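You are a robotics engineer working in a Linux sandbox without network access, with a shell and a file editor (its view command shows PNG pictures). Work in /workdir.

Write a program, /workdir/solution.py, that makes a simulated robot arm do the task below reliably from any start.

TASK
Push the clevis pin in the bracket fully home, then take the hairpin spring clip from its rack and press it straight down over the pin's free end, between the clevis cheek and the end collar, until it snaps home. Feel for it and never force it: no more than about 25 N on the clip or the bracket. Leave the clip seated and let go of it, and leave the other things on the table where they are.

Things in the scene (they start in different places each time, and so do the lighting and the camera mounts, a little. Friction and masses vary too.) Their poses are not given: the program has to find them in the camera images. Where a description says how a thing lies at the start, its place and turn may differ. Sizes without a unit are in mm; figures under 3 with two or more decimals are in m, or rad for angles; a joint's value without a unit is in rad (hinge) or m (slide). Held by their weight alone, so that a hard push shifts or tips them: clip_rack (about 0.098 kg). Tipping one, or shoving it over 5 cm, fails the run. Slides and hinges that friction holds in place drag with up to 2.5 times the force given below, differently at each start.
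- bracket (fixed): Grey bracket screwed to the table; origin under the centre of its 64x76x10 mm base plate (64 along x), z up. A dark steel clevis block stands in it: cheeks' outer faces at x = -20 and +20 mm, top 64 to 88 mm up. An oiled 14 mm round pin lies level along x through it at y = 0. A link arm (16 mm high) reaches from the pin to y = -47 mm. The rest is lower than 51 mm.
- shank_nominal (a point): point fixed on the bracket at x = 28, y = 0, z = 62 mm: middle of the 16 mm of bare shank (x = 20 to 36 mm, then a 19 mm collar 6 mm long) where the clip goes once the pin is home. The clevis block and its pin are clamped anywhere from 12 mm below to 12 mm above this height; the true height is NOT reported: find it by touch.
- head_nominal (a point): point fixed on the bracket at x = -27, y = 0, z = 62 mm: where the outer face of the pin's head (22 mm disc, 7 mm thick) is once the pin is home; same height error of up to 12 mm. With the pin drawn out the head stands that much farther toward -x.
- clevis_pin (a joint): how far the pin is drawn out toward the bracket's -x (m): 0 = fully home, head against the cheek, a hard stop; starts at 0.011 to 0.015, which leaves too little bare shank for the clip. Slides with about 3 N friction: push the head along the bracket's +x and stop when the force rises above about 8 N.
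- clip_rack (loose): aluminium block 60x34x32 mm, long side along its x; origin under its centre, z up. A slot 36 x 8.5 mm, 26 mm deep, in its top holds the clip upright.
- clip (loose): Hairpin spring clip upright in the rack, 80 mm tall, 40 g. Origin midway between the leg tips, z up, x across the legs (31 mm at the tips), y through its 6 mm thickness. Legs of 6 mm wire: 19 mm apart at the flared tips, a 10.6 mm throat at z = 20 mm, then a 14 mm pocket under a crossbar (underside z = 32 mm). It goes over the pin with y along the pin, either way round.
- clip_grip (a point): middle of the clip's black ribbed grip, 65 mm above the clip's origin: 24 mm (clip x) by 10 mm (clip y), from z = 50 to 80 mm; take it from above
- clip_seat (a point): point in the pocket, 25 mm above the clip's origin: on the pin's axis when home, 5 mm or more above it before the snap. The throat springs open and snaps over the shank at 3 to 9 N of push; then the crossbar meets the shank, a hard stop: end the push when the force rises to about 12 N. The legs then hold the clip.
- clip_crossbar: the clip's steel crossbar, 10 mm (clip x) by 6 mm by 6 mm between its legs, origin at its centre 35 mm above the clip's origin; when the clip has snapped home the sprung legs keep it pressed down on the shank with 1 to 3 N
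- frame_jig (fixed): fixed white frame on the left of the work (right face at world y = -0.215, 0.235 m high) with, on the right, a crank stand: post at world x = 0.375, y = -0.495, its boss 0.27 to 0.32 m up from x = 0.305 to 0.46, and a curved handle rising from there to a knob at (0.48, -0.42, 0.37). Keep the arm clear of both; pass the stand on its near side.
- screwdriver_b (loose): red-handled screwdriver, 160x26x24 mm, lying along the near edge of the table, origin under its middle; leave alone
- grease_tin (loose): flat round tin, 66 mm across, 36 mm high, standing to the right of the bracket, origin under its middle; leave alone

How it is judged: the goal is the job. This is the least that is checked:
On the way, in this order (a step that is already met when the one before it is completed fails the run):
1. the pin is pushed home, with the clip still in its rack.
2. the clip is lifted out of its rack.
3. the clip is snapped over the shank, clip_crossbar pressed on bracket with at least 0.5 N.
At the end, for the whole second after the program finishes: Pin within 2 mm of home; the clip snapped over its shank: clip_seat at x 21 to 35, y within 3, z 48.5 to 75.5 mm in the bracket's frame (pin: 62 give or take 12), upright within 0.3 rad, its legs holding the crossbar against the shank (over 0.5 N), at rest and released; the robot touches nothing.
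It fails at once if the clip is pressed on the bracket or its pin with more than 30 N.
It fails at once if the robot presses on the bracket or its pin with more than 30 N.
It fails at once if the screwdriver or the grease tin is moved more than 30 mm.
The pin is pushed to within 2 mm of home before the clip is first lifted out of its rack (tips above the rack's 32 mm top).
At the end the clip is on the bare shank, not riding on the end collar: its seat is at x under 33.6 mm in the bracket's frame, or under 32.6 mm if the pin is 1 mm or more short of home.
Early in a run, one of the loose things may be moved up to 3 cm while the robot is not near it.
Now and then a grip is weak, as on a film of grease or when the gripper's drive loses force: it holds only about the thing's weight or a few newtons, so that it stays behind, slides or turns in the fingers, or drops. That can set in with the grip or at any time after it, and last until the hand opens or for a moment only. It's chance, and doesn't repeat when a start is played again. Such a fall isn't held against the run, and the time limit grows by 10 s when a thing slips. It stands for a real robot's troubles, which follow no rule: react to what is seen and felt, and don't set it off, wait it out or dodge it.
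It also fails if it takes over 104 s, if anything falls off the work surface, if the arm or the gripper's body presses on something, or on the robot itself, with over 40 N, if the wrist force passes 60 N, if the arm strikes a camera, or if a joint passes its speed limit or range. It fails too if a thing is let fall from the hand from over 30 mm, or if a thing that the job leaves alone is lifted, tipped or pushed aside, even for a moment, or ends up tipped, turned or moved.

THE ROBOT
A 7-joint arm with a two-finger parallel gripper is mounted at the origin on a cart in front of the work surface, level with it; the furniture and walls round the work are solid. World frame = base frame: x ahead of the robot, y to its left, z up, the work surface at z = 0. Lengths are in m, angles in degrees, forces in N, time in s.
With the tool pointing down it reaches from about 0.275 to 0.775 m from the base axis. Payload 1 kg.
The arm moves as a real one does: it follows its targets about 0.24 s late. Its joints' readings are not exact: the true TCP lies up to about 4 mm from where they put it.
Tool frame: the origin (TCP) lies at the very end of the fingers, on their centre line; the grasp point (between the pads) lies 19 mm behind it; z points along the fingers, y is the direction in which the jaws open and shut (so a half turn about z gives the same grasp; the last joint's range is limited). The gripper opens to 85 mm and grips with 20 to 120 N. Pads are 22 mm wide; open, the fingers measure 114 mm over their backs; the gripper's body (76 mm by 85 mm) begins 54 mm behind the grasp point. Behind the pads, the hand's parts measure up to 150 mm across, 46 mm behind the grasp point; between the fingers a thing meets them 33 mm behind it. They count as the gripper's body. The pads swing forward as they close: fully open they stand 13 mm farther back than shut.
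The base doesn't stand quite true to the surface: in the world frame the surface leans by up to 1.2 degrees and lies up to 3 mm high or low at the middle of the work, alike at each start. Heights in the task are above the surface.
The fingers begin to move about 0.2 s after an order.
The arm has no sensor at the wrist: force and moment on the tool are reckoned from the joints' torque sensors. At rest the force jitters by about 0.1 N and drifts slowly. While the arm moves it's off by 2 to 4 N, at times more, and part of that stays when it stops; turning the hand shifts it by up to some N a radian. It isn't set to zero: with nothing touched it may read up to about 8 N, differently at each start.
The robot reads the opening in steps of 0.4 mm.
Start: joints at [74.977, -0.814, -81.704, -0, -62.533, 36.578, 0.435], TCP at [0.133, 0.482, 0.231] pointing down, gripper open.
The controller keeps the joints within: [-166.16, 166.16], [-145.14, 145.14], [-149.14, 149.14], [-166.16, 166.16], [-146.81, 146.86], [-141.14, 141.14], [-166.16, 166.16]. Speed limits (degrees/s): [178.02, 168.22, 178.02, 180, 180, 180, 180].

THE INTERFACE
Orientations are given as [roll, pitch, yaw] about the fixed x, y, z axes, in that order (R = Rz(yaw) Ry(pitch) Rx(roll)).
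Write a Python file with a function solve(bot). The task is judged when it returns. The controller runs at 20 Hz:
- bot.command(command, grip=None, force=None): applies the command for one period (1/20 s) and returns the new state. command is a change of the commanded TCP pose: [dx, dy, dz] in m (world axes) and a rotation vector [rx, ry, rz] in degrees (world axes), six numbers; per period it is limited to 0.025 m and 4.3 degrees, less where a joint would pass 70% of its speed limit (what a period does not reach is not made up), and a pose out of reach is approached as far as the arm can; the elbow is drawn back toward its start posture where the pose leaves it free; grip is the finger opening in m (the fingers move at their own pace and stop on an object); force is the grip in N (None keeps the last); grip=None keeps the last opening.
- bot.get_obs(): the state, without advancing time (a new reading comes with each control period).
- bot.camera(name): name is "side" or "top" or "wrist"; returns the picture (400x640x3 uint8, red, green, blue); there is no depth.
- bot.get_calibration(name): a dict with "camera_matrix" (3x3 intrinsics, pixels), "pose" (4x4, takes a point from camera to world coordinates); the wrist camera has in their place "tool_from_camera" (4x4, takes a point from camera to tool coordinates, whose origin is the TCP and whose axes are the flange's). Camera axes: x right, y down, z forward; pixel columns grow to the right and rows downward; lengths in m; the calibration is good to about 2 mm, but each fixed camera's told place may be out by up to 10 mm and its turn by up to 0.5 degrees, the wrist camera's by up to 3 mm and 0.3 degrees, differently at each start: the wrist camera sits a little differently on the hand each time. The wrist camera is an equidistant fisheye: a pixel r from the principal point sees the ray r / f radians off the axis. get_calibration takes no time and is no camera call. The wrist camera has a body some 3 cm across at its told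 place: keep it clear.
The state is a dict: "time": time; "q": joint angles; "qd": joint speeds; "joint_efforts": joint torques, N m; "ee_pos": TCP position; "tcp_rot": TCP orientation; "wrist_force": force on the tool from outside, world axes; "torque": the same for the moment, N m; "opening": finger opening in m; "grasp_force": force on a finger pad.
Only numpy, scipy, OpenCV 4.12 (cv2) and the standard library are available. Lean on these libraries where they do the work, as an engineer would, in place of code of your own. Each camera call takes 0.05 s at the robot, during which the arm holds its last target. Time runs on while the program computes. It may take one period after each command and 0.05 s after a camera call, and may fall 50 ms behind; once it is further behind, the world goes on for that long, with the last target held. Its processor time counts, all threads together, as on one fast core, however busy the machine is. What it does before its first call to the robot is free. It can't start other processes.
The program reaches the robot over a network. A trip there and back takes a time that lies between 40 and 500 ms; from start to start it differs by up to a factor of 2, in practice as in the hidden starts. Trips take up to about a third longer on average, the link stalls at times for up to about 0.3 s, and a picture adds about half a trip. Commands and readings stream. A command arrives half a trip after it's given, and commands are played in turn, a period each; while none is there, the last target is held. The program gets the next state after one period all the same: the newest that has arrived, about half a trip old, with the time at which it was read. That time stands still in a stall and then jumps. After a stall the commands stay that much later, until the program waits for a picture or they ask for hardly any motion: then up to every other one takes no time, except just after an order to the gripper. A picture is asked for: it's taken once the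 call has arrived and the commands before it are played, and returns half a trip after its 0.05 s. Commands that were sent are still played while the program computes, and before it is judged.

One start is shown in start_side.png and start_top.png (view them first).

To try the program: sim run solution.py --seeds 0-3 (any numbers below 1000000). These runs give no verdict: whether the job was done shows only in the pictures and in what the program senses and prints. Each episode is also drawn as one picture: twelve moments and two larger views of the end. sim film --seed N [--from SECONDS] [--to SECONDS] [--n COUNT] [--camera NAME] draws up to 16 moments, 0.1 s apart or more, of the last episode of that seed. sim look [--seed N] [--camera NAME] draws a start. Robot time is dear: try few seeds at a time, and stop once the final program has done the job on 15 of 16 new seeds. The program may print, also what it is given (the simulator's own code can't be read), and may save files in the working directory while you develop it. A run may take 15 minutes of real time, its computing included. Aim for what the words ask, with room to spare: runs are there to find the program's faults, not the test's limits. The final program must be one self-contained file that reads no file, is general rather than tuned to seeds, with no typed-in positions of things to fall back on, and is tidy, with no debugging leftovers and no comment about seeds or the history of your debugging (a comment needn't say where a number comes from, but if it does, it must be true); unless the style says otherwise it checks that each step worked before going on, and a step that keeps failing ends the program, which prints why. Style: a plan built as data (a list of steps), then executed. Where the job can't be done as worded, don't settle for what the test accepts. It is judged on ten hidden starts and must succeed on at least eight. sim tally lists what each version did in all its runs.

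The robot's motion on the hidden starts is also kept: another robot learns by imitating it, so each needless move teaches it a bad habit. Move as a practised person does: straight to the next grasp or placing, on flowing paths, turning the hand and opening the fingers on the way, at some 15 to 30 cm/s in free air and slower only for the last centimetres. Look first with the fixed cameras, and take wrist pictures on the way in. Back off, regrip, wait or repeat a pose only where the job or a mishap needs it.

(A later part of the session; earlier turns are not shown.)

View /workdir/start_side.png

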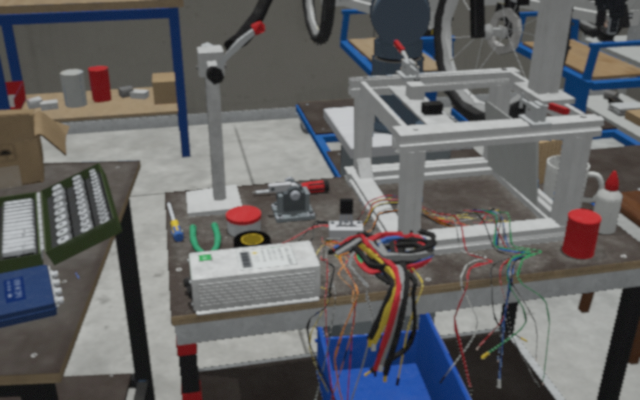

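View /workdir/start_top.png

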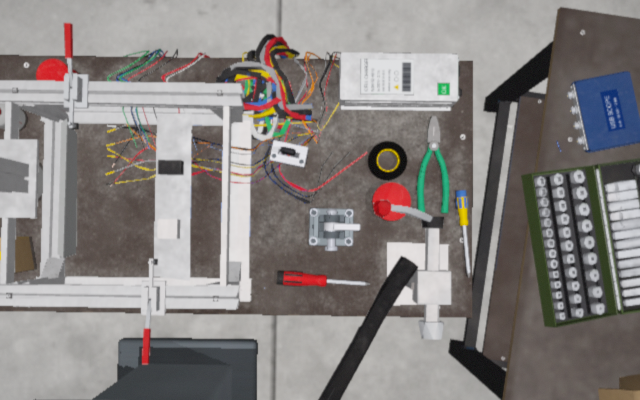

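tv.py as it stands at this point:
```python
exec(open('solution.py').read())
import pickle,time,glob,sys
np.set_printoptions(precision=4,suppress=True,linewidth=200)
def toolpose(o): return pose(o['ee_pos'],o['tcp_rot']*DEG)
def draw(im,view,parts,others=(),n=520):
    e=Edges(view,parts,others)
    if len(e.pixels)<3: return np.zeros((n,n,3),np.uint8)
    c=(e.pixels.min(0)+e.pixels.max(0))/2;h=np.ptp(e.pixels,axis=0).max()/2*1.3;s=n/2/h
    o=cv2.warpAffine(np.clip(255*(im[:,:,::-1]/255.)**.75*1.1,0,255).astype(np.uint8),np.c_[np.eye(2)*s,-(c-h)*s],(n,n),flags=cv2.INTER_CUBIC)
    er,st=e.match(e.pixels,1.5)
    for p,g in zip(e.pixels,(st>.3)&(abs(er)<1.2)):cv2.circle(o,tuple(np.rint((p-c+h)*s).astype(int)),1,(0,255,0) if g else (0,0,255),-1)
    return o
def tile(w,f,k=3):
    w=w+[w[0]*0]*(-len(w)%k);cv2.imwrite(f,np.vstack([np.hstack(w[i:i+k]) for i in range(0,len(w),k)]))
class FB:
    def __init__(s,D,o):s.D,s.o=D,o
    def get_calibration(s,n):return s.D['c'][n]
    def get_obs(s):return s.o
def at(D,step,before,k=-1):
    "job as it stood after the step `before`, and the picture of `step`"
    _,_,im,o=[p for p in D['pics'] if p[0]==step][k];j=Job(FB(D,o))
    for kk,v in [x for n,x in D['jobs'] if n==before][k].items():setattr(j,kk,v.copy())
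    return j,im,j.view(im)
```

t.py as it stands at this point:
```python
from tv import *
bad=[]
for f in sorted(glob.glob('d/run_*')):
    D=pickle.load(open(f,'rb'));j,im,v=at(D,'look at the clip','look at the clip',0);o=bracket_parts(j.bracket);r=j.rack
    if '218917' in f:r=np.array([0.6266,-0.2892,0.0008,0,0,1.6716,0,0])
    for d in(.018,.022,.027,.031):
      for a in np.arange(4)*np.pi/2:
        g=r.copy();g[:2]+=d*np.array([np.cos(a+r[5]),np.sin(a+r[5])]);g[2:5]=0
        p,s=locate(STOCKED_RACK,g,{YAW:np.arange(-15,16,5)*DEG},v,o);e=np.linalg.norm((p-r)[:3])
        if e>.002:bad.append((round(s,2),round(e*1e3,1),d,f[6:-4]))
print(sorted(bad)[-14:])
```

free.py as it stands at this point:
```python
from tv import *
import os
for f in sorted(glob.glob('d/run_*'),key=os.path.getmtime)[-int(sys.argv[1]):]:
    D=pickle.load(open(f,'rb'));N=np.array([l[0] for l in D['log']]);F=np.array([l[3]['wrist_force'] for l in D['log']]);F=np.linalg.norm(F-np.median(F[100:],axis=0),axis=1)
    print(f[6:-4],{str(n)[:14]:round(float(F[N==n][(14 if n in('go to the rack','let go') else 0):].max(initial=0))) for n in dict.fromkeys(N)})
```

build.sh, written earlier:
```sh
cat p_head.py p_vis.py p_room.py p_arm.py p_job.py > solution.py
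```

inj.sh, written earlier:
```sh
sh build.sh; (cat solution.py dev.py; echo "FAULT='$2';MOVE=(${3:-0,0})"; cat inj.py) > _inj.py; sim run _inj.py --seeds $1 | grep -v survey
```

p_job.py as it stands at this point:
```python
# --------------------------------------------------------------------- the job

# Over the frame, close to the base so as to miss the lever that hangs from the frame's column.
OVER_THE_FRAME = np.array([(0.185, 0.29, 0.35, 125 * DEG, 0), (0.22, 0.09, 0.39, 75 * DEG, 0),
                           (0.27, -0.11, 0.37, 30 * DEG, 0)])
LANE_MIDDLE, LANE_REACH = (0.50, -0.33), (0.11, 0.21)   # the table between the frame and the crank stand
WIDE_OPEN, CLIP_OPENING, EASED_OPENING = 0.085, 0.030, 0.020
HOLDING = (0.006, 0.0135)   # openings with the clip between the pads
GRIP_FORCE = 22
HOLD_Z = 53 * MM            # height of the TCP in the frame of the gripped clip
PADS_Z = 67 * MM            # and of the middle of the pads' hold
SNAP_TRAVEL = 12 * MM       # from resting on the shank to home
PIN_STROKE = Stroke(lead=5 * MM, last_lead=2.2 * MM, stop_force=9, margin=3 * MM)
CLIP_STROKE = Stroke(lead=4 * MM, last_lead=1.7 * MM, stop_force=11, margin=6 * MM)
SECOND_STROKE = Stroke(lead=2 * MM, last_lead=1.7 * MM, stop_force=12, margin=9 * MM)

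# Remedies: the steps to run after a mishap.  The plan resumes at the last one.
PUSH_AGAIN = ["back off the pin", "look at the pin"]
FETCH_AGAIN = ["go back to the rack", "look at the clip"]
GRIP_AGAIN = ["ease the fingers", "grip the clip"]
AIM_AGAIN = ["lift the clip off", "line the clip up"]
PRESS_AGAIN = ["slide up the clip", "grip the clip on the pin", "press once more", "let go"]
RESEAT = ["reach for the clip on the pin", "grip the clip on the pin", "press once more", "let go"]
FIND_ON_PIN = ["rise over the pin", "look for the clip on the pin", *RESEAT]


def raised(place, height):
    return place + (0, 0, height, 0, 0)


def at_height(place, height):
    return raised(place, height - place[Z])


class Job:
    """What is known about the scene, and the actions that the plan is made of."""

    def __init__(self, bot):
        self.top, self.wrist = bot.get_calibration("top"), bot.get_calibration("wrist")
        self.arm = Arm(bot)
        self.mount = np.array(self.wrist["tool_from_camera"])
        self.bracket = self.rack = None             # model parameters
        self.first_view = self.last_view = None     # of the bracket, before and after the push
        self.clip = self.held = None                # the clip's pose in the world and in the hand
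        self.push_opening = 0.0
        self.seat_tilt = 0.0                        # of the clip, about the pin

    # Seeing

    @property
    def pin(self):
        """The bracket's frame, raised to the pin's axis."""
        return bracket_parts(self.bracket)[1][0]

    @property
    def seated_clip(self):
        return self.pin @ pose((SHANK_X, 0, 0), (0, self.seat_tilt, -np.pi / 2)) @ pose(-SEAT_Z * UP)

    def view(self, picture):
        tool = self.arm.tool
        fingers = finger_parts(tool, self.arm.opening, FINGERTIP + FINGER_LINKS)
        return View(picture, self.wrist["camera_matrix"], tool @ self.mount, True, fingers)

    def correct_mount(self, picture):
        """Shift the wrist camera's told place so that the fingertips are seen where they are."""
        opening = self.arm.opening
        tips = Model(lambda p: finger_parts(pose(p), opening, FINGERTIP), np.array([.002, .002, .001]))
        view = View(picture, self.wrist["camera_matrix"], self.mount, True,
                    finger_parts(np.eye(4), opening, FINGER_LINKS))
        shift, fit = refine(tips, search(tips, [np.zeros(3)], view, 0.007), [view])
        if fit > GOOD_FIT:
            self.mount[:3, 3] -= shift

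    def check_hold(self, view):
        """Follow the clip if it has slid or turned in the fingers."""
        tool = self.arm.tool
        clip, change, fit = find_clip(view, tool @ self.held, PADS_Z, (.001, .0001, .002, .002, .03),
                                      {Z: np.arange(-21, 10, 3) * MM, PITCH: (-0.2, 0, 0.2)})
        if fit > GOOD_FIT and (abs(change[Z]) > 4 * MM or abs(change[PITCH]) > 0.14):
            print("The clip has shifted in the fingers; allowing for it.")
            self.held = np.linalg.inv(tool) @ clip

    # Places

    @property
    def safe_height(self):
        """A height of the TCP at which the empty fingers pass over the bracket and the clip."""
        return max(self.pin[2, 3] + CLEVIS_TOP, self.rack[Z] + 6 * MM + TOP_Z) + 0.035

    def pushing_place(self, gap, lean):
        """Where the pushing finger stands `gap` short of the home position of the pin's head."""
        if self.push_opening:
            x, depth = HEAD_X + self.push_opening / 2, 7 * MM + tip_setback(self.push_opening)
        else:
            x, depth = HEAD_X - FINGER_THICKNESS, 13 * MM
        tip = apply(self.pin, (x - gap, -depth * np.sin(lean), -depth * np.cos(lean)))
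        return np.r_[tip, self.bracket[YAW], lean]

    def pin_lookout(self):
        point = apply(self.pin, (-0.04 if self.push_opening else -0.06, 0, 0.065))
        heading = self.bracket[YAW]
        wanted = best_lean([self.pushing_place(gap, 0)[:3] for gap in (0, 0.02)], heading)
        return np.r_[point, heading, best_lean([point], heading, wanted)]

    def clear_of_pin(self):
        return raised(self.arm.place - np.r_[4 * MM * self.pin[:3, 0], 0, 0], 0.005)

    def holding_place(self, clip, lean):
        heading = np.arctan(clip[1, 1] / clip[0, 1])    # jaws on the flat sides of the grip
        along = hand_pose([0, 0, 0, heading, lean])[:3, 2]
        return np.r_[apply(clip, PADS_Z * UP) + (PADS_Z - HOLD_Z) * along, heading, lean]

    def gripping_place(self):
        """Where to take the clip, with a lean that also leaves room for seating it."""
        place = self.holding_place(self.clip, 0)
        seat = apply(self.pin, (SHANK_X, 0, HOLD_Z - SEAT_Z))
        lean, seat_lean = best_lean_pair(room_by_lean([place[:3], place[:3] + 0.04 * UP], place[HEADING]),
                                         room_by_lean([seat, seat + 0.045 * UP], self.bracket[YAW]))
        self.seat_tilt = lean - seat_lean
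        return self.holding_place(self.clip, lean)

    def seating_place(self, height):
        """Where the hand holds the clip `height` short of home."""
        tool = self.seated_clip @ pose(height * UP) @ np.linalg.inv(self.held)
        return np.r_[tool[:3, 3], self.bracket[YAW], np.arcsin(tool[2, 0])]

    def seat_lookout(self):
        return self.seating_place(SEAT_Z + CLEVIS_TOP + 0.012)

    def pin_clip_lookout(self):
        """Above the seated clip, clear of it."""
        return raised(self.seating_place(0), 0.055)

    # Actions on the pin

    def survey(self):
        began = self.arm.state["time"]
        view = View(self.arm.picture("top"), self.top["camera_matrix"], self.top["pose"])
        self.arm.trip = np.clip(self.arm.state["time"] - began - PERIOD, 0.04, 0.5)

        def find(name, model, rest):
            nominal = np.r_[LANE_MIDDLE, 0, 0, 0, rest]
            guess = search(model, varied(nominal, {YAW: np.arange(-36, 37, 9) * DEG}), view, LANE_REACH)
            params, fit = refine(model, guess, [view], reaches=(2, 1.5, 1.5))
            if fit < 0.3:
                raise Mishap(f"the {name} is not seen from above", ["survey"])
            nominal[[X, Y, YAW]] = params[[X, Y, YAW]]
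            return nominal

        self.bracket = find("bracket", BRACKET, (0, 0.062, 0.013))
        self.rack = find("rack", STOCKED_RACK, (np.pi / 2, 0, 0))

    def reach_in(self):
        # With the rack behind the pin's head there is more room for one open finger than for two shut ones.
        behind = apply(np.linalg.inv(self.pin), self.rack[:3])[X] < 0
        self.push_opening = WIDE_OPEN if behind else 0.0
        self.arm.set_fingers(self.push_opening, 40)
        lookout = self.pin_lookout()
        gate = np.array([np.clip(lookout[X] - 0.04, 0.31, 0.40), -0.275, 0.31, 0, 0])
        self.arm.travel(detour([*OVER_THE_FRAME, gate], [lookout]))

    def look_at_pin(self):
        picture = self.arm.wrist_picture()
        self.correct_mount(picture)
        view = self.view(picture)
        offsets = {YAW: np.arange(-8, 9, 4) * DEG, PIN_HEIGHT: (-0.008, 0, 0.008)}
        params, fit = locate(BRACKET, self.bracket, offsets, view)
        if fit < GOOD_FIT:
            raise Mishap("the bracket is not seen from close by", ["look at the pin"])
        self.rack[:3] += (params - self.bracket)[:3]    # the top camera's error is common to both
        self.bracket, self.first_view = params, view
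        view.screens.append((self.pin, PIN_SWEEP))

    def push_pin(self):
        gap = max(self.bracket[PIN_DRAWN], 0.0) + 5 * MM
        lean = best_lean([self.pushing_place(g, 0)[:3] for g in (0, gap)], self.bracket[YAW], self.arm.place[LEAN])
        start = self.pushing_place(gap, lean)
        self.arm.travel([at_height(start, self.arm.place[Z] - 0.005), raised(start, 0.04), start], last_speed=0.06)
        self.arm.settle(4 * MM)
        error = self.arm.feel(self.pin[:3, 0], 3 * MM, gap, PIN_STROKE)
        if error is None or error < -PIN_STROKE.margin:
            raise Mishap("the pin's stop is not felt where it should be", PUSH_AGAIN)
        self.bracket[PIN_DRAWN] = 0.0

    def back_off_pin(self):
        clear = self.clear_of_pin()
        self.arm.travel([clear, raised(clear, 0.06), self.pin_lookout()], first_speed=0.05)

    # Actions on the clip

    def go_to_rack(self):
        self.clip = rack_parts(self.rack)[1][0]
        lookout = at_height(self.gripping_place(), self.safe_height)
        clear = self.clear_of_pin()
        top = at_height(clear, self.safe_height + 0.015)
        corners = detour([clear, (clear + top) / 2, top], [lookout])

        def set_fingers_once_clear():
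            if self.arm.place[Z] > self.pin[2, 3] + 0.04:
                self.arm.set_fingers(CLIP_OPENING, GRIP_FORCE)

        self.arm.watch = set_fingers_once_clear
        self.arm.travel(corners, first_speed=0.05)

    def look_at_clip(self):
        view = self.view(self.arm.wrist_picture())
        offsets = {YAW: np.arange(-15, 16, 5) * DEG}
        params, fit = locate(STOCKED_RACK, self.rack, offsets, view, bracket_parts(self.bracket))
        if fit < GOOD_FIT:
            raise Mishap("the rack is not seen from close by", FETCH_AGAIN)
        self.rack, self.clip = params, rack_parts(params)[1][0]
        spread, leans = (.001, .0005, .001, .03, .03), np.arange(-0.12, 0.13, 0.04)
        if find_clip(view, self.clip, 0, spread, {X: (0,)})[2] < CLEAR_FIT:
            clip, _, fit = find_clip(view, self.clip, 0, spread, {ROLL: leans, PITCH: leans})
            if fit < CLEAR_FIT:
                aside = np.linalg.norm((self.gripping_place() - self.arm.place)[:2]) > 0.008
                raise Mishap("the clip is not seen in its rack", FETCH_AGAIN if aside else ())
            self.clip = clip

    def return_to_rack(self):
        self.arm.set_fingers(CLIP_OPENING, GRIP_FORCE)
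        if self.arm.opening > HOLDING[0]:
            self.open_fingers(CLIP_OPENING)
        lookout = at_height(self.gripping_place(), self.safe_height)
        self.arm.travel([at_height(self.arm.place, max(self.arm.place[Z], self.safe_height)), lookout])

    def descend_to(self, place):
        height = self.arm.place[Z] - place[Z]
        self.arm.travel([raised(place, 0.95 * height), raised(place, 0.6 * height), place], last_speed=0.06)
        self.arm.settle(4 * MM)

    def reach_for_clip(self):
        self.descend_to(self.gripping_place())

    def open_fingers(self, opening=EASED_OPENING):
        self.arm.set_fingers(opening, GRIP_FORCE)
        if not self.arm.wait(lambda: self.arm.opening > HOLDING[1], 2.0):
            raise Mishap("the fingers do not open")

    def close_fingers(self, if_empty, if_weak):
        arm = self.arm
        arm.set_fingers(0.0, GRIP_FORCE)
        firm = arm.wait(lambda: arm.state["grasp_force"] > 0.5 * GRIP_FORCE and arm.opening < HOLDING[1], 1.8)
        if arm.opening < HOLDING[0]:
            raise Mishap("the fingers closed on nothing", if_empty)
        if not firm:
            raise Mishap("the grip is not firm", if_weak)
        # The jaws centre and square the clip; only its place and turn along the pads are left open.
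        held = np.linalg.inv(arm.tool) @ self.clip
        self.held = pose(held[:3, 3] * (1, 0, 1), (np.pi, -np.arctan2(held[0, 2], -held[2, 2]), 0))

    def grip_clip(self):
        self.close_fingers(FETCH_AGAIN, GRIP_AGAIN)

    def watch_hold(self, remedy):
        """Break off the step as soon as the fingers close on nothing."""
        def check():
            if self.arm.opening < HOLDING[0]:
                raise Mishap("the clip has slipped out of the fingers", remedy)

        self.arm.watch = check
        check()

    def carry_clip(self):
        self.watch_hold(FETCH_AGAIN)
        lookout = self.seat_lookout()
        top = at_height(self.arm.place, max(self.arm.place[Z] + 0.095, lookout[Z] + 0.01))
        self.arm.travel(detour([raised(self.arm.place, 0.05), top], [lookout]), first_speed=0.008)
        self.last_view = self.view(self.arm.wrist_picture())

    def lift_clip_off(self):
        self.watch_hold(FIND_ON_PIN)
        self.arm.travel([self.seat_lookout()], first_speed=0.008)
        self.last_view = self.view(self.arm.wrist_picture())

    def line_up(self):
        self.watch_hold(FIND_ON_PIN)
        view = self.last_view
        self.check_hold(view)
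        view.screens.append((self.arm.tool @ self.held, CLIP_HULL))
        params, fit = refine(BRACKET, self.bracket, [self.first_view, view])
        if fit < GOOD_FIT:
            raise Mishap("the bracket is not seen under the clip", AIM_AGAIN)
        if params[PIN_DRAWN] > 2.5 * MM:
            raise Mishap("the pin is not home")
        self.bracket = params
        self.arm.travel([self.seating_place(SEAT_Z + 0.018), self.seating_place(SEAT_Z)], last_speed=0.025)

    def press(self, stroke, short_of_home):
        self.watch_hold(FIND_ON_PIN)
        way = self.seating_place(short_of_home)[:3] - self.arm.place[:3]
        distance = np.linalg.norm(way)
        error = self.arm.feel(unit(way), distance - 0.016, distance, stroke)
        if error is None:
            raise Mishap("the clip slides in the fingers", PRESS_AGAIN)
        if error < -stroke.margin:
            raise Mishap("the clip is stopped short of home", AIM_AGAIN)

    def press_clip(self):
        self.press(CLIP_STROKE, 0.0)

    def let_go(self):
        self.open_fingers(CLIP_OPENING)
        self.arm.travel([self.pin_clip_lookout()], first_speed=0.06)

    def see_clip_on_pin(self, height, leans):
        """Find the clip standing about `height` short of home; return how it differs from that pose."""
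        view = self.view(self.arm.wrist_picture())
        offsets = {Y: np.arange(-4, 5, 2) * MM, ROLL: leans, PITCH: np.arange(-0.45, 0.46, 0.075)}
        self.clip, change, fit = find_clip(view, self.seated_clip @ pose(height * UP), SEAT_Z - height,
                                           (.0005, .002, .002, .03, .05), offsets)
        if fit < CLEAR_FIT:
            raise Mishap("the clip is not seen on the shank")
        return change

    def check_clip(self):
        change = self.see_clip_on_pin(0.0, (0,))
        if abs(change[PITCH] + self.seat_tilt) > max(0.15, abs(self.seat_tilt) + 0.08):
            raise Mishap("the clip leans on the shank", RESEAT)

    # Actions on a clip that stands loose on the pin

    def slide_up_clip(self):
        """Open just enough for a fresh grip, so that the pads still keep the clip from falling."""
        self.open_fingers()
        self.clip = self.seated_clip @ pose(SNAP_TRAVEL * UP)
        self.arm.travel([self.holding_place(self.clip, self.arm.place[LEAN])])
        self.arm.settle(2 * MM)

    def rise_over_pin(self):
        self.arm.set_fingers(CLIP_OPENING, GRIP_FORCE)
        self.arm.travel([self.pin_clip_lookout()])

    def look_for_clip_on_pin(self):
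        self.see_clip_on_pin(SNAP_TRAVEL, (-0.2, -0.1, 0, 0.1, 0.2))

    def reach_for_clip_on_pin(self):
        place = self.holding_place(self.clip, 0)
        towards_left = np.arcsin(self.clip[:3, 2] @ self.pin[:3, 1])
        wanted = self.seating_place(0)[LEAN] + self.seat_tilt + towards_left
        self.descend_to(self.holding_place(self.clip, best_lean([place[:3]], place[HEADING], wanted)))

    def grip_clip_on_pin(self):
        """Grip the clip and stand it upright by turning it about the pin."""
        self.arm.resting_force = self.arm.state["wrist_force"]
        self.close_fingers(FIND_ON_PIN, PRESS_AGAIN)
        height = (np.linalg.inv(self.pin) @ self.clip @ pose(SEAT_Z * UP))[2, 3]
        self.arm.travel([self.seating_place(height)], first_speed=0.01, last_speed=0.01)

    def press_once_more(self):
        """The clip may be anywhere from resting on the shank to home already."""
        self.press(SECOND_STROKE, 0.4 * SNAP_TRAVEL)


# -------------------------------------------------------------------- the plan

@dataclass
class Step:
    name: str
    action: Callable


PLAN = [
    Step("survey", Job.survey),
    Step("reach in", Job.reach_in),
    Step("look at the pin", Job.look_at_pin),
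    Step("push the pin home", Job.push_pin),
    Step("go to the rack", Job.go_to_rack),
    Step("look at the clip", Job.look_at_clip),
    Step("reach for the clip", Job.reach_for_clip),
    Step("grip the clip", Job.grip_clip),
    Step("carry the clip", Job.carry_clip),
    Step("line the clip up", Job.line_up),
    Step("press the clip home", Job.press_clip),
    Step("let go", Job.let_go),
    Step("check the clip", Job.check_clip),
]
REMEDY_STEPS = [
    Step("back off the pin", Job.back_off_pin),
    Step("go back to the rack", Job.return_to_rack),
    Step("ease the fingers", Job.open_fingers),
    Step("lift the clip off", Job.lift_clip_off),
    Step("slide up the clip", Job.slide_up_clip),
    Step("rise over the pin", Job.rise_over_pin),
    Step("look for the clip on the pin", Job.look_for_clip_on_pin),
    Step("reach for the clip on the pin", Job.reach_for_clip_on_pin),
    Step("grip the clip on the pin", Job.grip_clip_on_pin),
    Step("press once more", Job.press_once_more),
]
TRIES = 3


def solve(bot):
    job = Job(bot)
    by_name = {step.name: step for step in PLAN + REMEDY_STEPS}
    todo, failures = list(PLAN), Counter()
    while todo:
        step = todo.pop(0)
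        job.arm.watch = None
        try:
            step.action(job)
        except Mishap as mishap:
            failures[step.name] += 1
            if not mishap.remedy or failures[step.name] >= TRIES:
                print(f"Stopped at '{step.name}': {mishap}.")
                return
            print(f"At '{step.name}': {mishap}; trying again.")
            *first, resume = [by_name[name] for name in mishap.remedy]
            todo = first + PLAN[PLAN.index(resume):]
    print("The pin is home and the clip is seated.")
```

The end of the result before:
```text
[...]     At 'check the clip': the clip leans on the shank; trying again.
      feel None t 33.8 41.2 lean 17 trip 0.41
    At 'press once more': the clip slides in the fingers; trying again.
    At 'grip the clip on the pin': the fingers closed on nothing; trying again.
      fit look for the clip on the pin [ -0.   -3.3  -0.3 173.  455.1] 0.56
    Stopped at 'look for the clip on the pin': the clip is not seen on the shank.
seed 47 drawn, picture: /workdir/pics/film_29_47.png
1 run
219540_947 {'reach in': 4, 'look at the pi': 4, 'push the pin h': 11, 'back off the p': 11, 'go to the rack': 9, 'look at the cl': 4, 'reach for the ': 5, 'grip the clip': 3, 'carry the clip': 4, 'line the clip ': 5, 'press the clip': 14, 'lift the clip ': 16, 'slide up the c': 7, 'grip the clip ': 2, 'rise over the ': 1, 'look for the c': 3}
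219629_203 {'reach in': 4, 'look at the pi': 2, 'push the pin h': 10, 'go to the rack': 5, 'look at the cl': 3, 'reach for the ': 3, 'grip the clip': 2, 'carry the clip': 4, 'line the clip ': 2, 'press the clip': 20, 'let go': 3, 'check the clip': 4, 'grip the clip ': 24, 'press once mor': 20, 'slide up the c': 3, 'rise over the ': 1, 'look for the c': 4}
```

```bash
cd /workdir; python3 - <<'E'
from tv import *
for f,a,b in(('d/run_219629_203.pkl',26,36),('d/run_219540_947.pkl',32,40)):
    D=pickle.load(open(f,'rb'));J=dict(D['jobs'])['line the clip up'];I=np.linalg.inv(bracket_parts(J['bracket'])[1][0]);print(J['seat_tilt'])
    for st,c,k,o in D['log'][::4]:
        if a<o['time']<b:print(st,round(o['time'],2),(apply(I,o['ee_pos'])*1e3).round(1),o['tcp_rot'].round(1),round(o['opening']*1e3,1),round(o['grasp_force'],1),o['wrist_force'].round(1))
E
sim film --seed 47 --from 27 --to 38 --n 12 --camera wrist;sim film --seed 63 --from 32 --to 43 --n 12 --camera wrist
```

```text
0.1221730476396031
press the clip home 26.02 [28.4 -8.  29.2] [-180.    -9.2  -90.1] 9.7 27.8 [-2.6  2.2  4.5]
press the clip home 26.24 [28.8 -8.1 29. ] [-179.9   -9.2  -90.2] 9.7 28.6 [-3.4  2.4  9.5]
press the clip home 26.3 [28.8 -8.1 28.9] [-179.9   -9.2  -90.2] 9.7 28.7 [-3.9  2.5 10.6]
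press the clip home 26.62 [29.2 -8.2 28.7] [-179.8   -9.2  -90.2] 9.7 29.3 [-4.3  2.6 14.8]
press the clip home 26.82 [29.2 -8.2 28.7] [-179.8   -9.3  -90.2] 9.7 29.4 [-4.6  2.9 15.3]
press the clip home 27.04 [29.5 -8.3 28.7] [-179.8   -9.3  -90.2] 9.7 29.4 [-3.6  3.3 15.3]
press the clip home 27.13 [29.5 -8.3 28.7] [-179.8   -9.3  -90.2] 9.7 29.4 [-3.6  3.3 15.4]
press the clip home 27.41 [29.6 -8.7 28.5] [-179.8   -8.1  -89.9] 9.7 30.0 [-3.4  2.9 19.1]
press the clip home 27.62 [29.7 -9.8 28.1] [-179.9   -5.5  -89.9] 9.7 30.2 [-3.2  1.1 18.9]
let go 27.82 [ 29.9 -11.8  27.2] [-179.9   -1.6  -90. ] 9.7 30.6 [-4.3 -0.5 20.5]
let go 28.03 [ 30.1 -13.5  26.5] [-179.8    1.6  -90.1] 9.7 30.6 [-4.3 -0.1 21.8]
let go 28.22 [ 30.1 -14.3  26. ] [-179.8    3.3  -90.1] 9.7 30.7 [-5.4  0.7 22.5]
let go 28.44 [ 27.7 -12.1  21.5] [179.8   4.3 -90. ] 29.8 0.0 [-3.   3.5  0.4]
let go 28.59 [ 27.9 -13.1  23. ] [179.9   4.5 -90.1] 30.2 0.0 [-3.9  3.8 -0.2]
let go 28.77 [ 28.4 -14.2  24.7] [180.    4.5 -90.1] 30.2 0.0 [-3.7  4.  -1.4]
check the clip 29.01 [ 27.8 -14.   27.1] [179.8   4.7 -90.1] 30.2 0.0 [-2.4  3.6 -1.5]
check the clip 29.12 [ 27.1 -13.5  31.9] [179.6   4.8 -90.1] 30.2 0.0 [-3.1  1.9 -1.5]
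check the clip 29.33 [ 28.8 -13.9  58.7] [180.    4.6 -90.1] 30.2 0.0 [-2.5  3.1  0.3]
reach for the clip on the pin 30.33 [ 28.1 -13.   80.1] [179.9   4.7 -90.1] 30.2 0.0 [-3.   2.4  0.2]
reach for the clip on the pin 30.45 [ 28.1 -13.   80.1] [179.9   4.7 -90.1] 30.2 0.0 [-2.9  2.4 -0. ]
reach for the clip on the pin 30.74 [ 28.3 -13.1  80.4] [180.    4.6 -90.2] 30.2 0.0 [-3.2  2.4  0. ]
reach for the clip on the pin 30.94 [ 30.1 -16.9  83. ] [-179.6    3.   -90.4] 30.2 0.0 [-3.2  2.8  0.6]
reach for the clip on the pin 31.07 [ 29.4 -15.9  77.2] [-179.8    1.1  -90.2] 30.2 0.0 [-3.5  2.8  0.9]
reach for the clip on the pin 31.32 [ 29.8 -16.1  57.8] [-179.7   -0.7  -90. ] 30.2 0.0 [-2.   1.9  2. ]
reach for the clip on the pin 31.5 [ 29.6 -17.2  41.7] [-179.7   -1.   -90.1] 30.2 0.0 [-2.8  0.6  1.6]
grip the clip on the pin 31.75 [ 28.8 -17.1  28.3] [-179.9   -1.   -90.1] 30.2 0.0 [-2.7  3.3  1.8]
grip the clip on the pin 31.93 [ 29.1 -17.2  27.1] [-179.9   -1.1  -90. ] 30.2 0.0 [-2.6  3.1  1.4]
grip the clip on the pin 32.11 [ 29.  -17.1  26.3] [-179.9   -1.1  -90. ] 30.2 0.0 [-2.1  3.6  1.9]
grip the clip on the pin 32.33 [ 29.  -17.1  26. ] [-179.9   -1.1  -90. ] 12.9 0.0 [-1.9  3.8  1.8]
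grip the clip on the pin 32.47 [ 29.1 -17.2  26. ] [-179.9   -1.1  -90. ] 9.7 27.5 [-1.4  4.3  2.7]
grip the clip on the pin 32.73 [ 29.1 -17.2  26. ] [-179.9   -1.1  -90. ] 9.7 27.5 [-1.4  4.3  2.7]
grip the clip on the pin 32.96 [ 29.2 -17.2  26. ] [-179.9   -1.1  -90. ] 9.7 27.7 [-2.2  4.9  3.7]
grip the clip on the pin 33.13 [ 29.5 -17.7  25.1] [-179.9   -1.5  -90.1] 9.7 30.3 [-3.5  4.1 22. ]
grip the clip on the pin 33.34 [ 29.9 -17.7  25.1] [-180.    -2.6  -90.1] 9.7 30.7 [-5.1  4.4 24.2]
grip the clip on the pin 33.5 [ 30.  -17.3  25.5] [-179.9   -4.2  -90.1] 9.7 30.8 [-5.   6.1 23. ]
grip the clip on the pin 33.71 [ 30.6 -15.6  26.5] [-179.9   -8.   -90.2] 9.7 30.7 [-3.7  4.2 22.3]
press once more 33.93 [ 31.2 -13.2  27.8] [-179.8  -12.4  -90.1] 9.7 30.2 [-3.1  3.4 20.3]
press once more 34.12 [ 31.2 -12.   28.4] [-179.8  -14.8  -90. ] 9.7 30.1 [-3.4  3.  17.8]
press once more 34.33 [ 31.2 -11.2  28.7] [-179.8  -16.2  -90. ] 9.7 30.0 [-2.8  3.3 17.3]
press once more 34.47 [ 31.2 -11.   28.8] [-179.8  -16.7  -90. ] 9.7 29.8 [-2.7  3.  16.2]
press once more 34.73 [ 31.1 -10.9  28.9] [-179.8  -16.9  -90. ] 9.7 29.4 [-1.8  3.  12.9]
press once more 34.95 [ 31.  -10.7  29. ] [-179.8  -16.9  -90. ] 9.7 29.3 [-1.5  3.3 11.9]
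press once more 35.14 [ 31.  -10.7  29. ] [-179.8  -16.9  -90. ] 9.7 29.3 [-1.   3.2 11.5]
press once more 35.36 [ 30.9 -10.7  29. ] [-179.8  -16.9  -90. ] 9.7 29.4 [-1.   3.7 12. ]
press once more 35.56 [ 30.7 -10.6  29. ] [-179.8  -16.9  -90. ] 9.7 29.3 [-1.5  3.7 11.7]
press once more 35.71 [ 30.6 -10.6  29.1] [-179.8  -16.9  -90. ] 9.7 29.2 [-0.5  3.5 11. ]
press once more 35.92 [ 30.4 -10.6  29.1] [-179.9  -16.9  -90. ] 9.7 29.2 [-0.8  3.6 10.8]
-0.12217304763960306
press the clip home 32.15 [28.   4.4 38.2] [-180.    -8.5 -108.3] 9.3 26.6 [-5.1  0.2  1.7]
press the clip home 32.37 [28.3  4.3 38. ] [-179.9   -8.5 -108.3] 9.3 27.2 [-5.3  1.7  6.2]
press the clip home 32.56 [28.6  4.2 37.8] [-179.9   -8.5 -108.3] 9.3 27.8 [-5.6  2.6 10.3]
lift the clip off 32.72 [28.8  4.1 37.8] [-179.9   -8.6 -108.3] 9.3 28.1 [-5.8  3.1 12.9]
lift the clip off 32.94 [29.1  4.1 37.7] [-179.8   -8.6 -108.3] 9.3 28.4 [-5.5  3.7 14.7]
lift the clip off 33.16 [29.1  4.1 37.6] [-179.8   -8.6 -108.3] 9.3 28.5 [-5.6  3.9 15.5]
lift the clip off 33.33 [29.1  4.1 37.7] [-179.8   -8.6 -108.3] 9.3 28.5 [-5.5  3.9 15.6]
lift the clip off 33.54 [29.1  4.1 37.7] [-179.8   -8.6 -108.3] 9.3 28.5 [-5.5  3.9 15.5]
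lift the clip off 33.73 [28.7  4.2 38. ] [-179.9   -8.5 -108.3] 9.3 27.2 [-2.7  1.1  5.8]
lift the clip off 33.95 [24.8  5.  46.8] [ 179.5   -8.4 -108.4] 9.3 26.4 [-5.  -0.4 -1. ]
lift the clip off 34.14 [28.1  6.7 69.2] [-180.    -8.6 -108.4] 9.3 26.4 [-4.6 -0.7 -3.4]
line the clip up 35.07 [27.9 10.1 88.3] [ 180.    -8.6 -108.3] 9.3 26.4 [-6.6 -0.7 -2.4]
line the clip up 35.26 [27.9 10.1 88.4] [ 180.    -8.6 -108.3] 9.3 26.4 [-6.6 -0.8 -2.3]
line the clip up 35.48 [28.  10.1 88.4] [ 180.    -8.6 -108.3] 9.3 26.4 [-6.6 -0.7 -2.3]
line the clip up 35.65 [28.9 11.3 89.6] [-179.9   -8.9 -108.3] 9.3 26.4 [-6.9 -0.4 -3.8]
press the clip home 35.88 [28.3  9.8 85.4] [ 180.   -12.9 -108.4] 9.3 26.3 [-5.9  0.5 -1.4]
press the clip home 36.03 [26.8 10.1 78. ] [ 179.7  -16.2 -108.3] 9.3 26.3 [-4.9 -1.5  0.1]
press the clip home 36.3 [28.7  7.9 69.8] [-179.8  -19.2 -108.4] 9.3 28.3 [-5.2  3.7 13.1]
press the clip home 36.5 [29.9  8.2 67.2] [-179.5  -19.7 -108.5] 9.3 27.2 [-3.6  3.7  3.7]
press the clip home 36.67 [29.6  7.9 66. ] [-179.5  -19.8 -108.5] 9.3 27.2 [-3.7  3.9  3.8]
press the clip home 36.88 [29.5  7.8 65.4] [-179.5  -19.8 -108.5] 9.3 27.1 [-3.7  4.1  2.7]
press the clip home 37.08 [29.5  7.8 65.2] [-179.5  -19.9 -108.5] 9.3 27.1 [-3.7  3.9  2.7]
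press the clip home 37.23 [29.5  7.7 64.9] [-179.5  -19.9 -108.5] 9.3 27.1 [-3.5  4.2  2.5]
press the clip home 37.48 [29.5  7.8 64.5] [-179.5  -19.8 -108.5] 9.3 27.0 [-3.2  3.6  1.6]
press the clip home 37.67 [29.4  7.8 64.2] [-179.6  -19.8 -108.5] 9.3 27.0 [-3.1  3.6  1.6]
press the clip home 37.88 [29.4  7.8 63.9] [-179.6  -19.8 -108.5] 9.3 27.0 [-3.   3.7  1.1]
press the clip home 38.1 [29.4  7.8 63.5] [-179.6  -19.8 -108.5] 9.3 27.0 [-3.1  4.   1.1]
press the clip home 38.28 [29.4  7.8 63.2] [-179.6  -19.8 -108.5] 9.3 26.9 [-3.4  3.7  0.6]
press the clip home 38.48 [29.4  7.8 62.9] [-179.6  -19.8 -108.5] 9.3 26.9 [-3.2  4.1  0.8]
press the clip home 38.7 [29.4  7.8 62.6] [-179.6  -19.8 -108.5] 9.3 26.9 [-3.5  4.1  0.8]
press the clip home 38.88 [29.4  7.8 62.3] [-179.6  -19.8 -108.5] 9.3 26.9 [-3.2  4.2  0.7]
press the clip home 39.06 [29.4  7.8 62. ] [-179.6  -19.8 -108.5] 9.3 26.9 [-3.3  4.4  0.2]
press the clip home 39.29 [29.4  7.8 61.8] [-179.6  -19.8 -108.5] 9.3 26.9 [-3.1  4.4 -0.1]
press the clip home 39.49 [29.4  7.8 61.5] [-179.6  -19.8 -108.5] 9.3 26.9 [-3.1  4.8  0.1]
press the clip home 39.67 [29.4  7.9 61.2] [-179.6  -19.8 -108.5] 9.3 26.9 [-2.8  5.  -0. ]
press the clip home 39.88 [29.4  7.9 61. ] [-179.6  -19.8 -108.5] 9.3 26.9 [-2.8  5.   0.1]
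picture: /workdir/pics/part_2_47.png
picture: /workdir/pics/part_3_63.png
```

```bash
cd /workdir; python3 - <<'E'
s=open('p_job.py').read()
s=s.replace('''        way = self.seating_place(short_of_home)[:3] - self.arm.place[:3]
        distance = np.linalg.norm(way)
        error = self.arm.feel(unit(way), distance - 0.016, distance, stroke)
''','''        down = -self.seated_clip[:3, 2]
        distance = (self.seating_place(short_of_home) - self.arm.place)[:3] @ down
        error = self.arm.feel(down, distance - 0.016, distance, stroke)
''')
s=s.replace("[2, 3]\n        self.arm.travel([self.seating_place(height)]","[2, 3]\n        self.arm.travel([self.seating_place(height + 2.5 * MM)]")
s=s.replace('"""Grip the clip and stand it upright by turning it about the pin."""','"""Grip the clip and stand it upright by turning it about the pin, lifting a little so as not to press."""')
s=s.replace("slid or turned in the fingers","slid in the fingers").replace("(.001, .0001, .002, .002, .03),","(.001, .0001, .002, .002, .002),").replace("{Z: np.arange(-21, 10, 3) * MM, PITCH: (-0.2, 0, 0.2)}","{Z: np.arange(-21, 10, 3) * MM}")
s=s.replace("if fit > GOOD_FIT and (abs(change[Z]) > 4 * MM or abs(change[PITCH]) > 0.14):","if fit > CLEAR_FIT and abs(change[Z]) > 4.5 * MM:").replace("has shifted in","has slid in")
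open('p_job.py','w').write(s)
E
sh build.sh; cat > t.py <<'E'
from tv import *
for f in sorted(glob.glob('d/run_*')):
    D=pickle.load(open(f,'rb'))
    try:j,im,v=at(D,'carry the clip','carry the clip')
    except IndexError:continue
    print(f[6:-4],*[(lambda r:f'{r[1][0]*1e3:.1f},{r[1][2]*1e3+dz*1e3:.1f}/{r[2]:.2f}')(find_clip(v,j.arm.tool@j.held@pose(dz*UP),PADS_Z,(.001,.0001,.002,.002,.002),{Z:np.arange(-21,10,3)*MM})) for dz in(0,.005,.011)])
E
python3 t.py; sh inj.sh 63 "shift false" | grep -v "fit look"; sh inj.sh 47 "tilt" | grep -v "fit look"; python3 free.py 2
```

```text
218211_113 0.1,-1.0/0.77 0.4,0.1/0.84 0.4,0.1/0.84
218211_589 0.1,-0.6/0.89 -0.0,-0.8/0.89 -0.0,-0.8/0.89
218211_815 0.2,0.8/0.98 0.5,1.7/0.90 0.5,1.7/0.90
218212_517 -0.0,0.9/0.98 0.2,1.8/0.93 0.2,1.8/0.93
218339_477 0.7,2.3/0.80 0.6,2.0/0.77 0.6,2.0/0.77
218339_853 0.3,0.9/0.85 0.6,1.6/0.83 0.6,1.6/0.83
218340_255 -0.0,0.6/0.74 0.3,1.5/0.83 0.3,1.5/0.83
218340_848 0.2,0.6/0.95 0.0,0.2/0.94 0.0,0.2/0.94
218394_538 0.0,0.9/0.73 0.4,1.9/0.76 0.4,1.9/0.76
218395_788 0.1,0.3/0.81 0.4,1.1/0.85 0.4,1.1/0.85
218600_596 -0.2,0.2/0.67 -0.4,-0.6/0.58 -0.4,-0.6/0.58
218665_245 0.8,1.5/0.99 0.6,0.9/0.82 0.6,0.9/0.82
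218827_956 0.6,1.7/0.91 0.5,1.3/0.91 0.5,1.3/0.91
219155_178 0.4,2.8/0.76 0.3,2.2/0.74 0.3,2.2/0.74
219208_894 0.3,3.1/0.73 0.1,2.6/0.78 0.1,2.6/0.78
219262_485 0.2,0.1/0.82 0.4,0.7/0.77 0.4,0.7/0.77
219540_947 0.6,-8.7/0.92 0.4,-9.1/0.94 0.4,-9.1/0.94
219629_203 -0.2,0.3/0.89 -0.3,-0.2/0.89 -0.3,-0.2/0.89
seed 63: ran (45.17 s, 1.28 s of it while the program computed)
  peaks (forces smoothed over 0.04 s; joint_speed as a share of its limit): {'wrist_N': 16.36, 'joint_speed': 0.28}
  printed:
    d/run_219764_686.pkl
    INJECT at push the pin home
      feel -0.6 t 8.8 12.5 lean 6 trip 0.38
    At 'push the pin home': fake; trying again.
      feel -0.4 t 15.9 18.1 lean 1 trip 0.38
    INJECT at reach for the clip
      fit line the clip up [ 0.5  0.  -8.9  0.1 -0. ] 0.97
    The clip has slid in the fingers; allowing for it.
      fit line the clip up [ 429.9 -360.9    2.    18.8   -5.5 -320.1   58.3    0.2] 0.81
    INJECT at press the clip home
      feel -1.0 t 26.7 32.6 lean 8 trip 0.38
    At 'press the clip home': fake; trying again.
      fit line the clip up [ 0.1  0.   0.3  0.1 -0. ] 0.87
      fit line the clip up [ 430.5 -360.5    1.5   19.    -8.9 -320.8   58.4    0.4] 0.83
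      feel -1.5 t 35.5 41.1 lean 8 trip 0.38
      fit check the clip [-0.1  1.   1.4 -1.8 -6.4] 0.93
    The pin is home and the clip is seated.
seed 63 drawn, picture: /workdir/pics/film_30_63.png
1 run
seed 47: ran (43.06 s, 1.17 s of it while the program computed)
  peaks (forces smoothed over 0.04 s; joint_speed as a share of its limit): {'wrist_N': 24.72, 'joint_speed': 0.28}
  printed:
    d/run_219834_857.pkl
      feel -0.0 t 8.8 12.1 lean 5 trip 0.41
      fit line the clip up [-0.2 -0.  -0.4  0.   0.1] 0.82
      fit line the clip up [ 563.3 -291.2    2.4   17.4   -7.4   -0.8   65.9    0.2] 0.87
      feel -1.4 t 20.7 25.9 lean 9 trip 0.41
    INJECT at let go
      fit check the clip [  0.1   1.3  -0.2   1.  211.2] 0.79
    At 'check the clip': the clip leans on the shank; trying again.
      feel 6.3 t 33.3 33.3 lean 13 trip 0.41
      fit check the clip [ 0.   2.   1.3 -1.1 92.6] 0.95
    At 'check the clip': the clip leans on the shank; trying again.
      feel 4.7 t 38.8 38.8 lean 13 trip 0.41
      fit check the clip [-0.   2.   1.2 -0.6 51.7] 0.99
    The pin is home and the clip is seated.
seed 47 drawn, picture: /workdir/pics/film_31_47.png
1 run
219764_686 {'reach in': 4, 'look at the pi': 4, 'push the pin h': 9, 'back off the p': 11, 'go to the rack': 5, 'look at the cl': 2, 'reach for the ': 2, 'grip the clip': 2, 'carry the clip': 3, 'line the clip ': 2, 'press the clip': 15, 'lift the clip ': 17, 'let go': 1, 'check the clip': 4}
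219834_857 {'reach in': 4, 'look at the pi': 2, 'push the pin h': 9, 'go to the rack': 5, 'look at the cl': 3, 'reach for the ': 3, 'grip the clip': 2, 'carry the clip': 4, 'line the clip ': 2, 'press the clip': 19, 'let go': 21, 'check the clip': 5, 'grip the clip ': 23, 'press once mor': 20}
```

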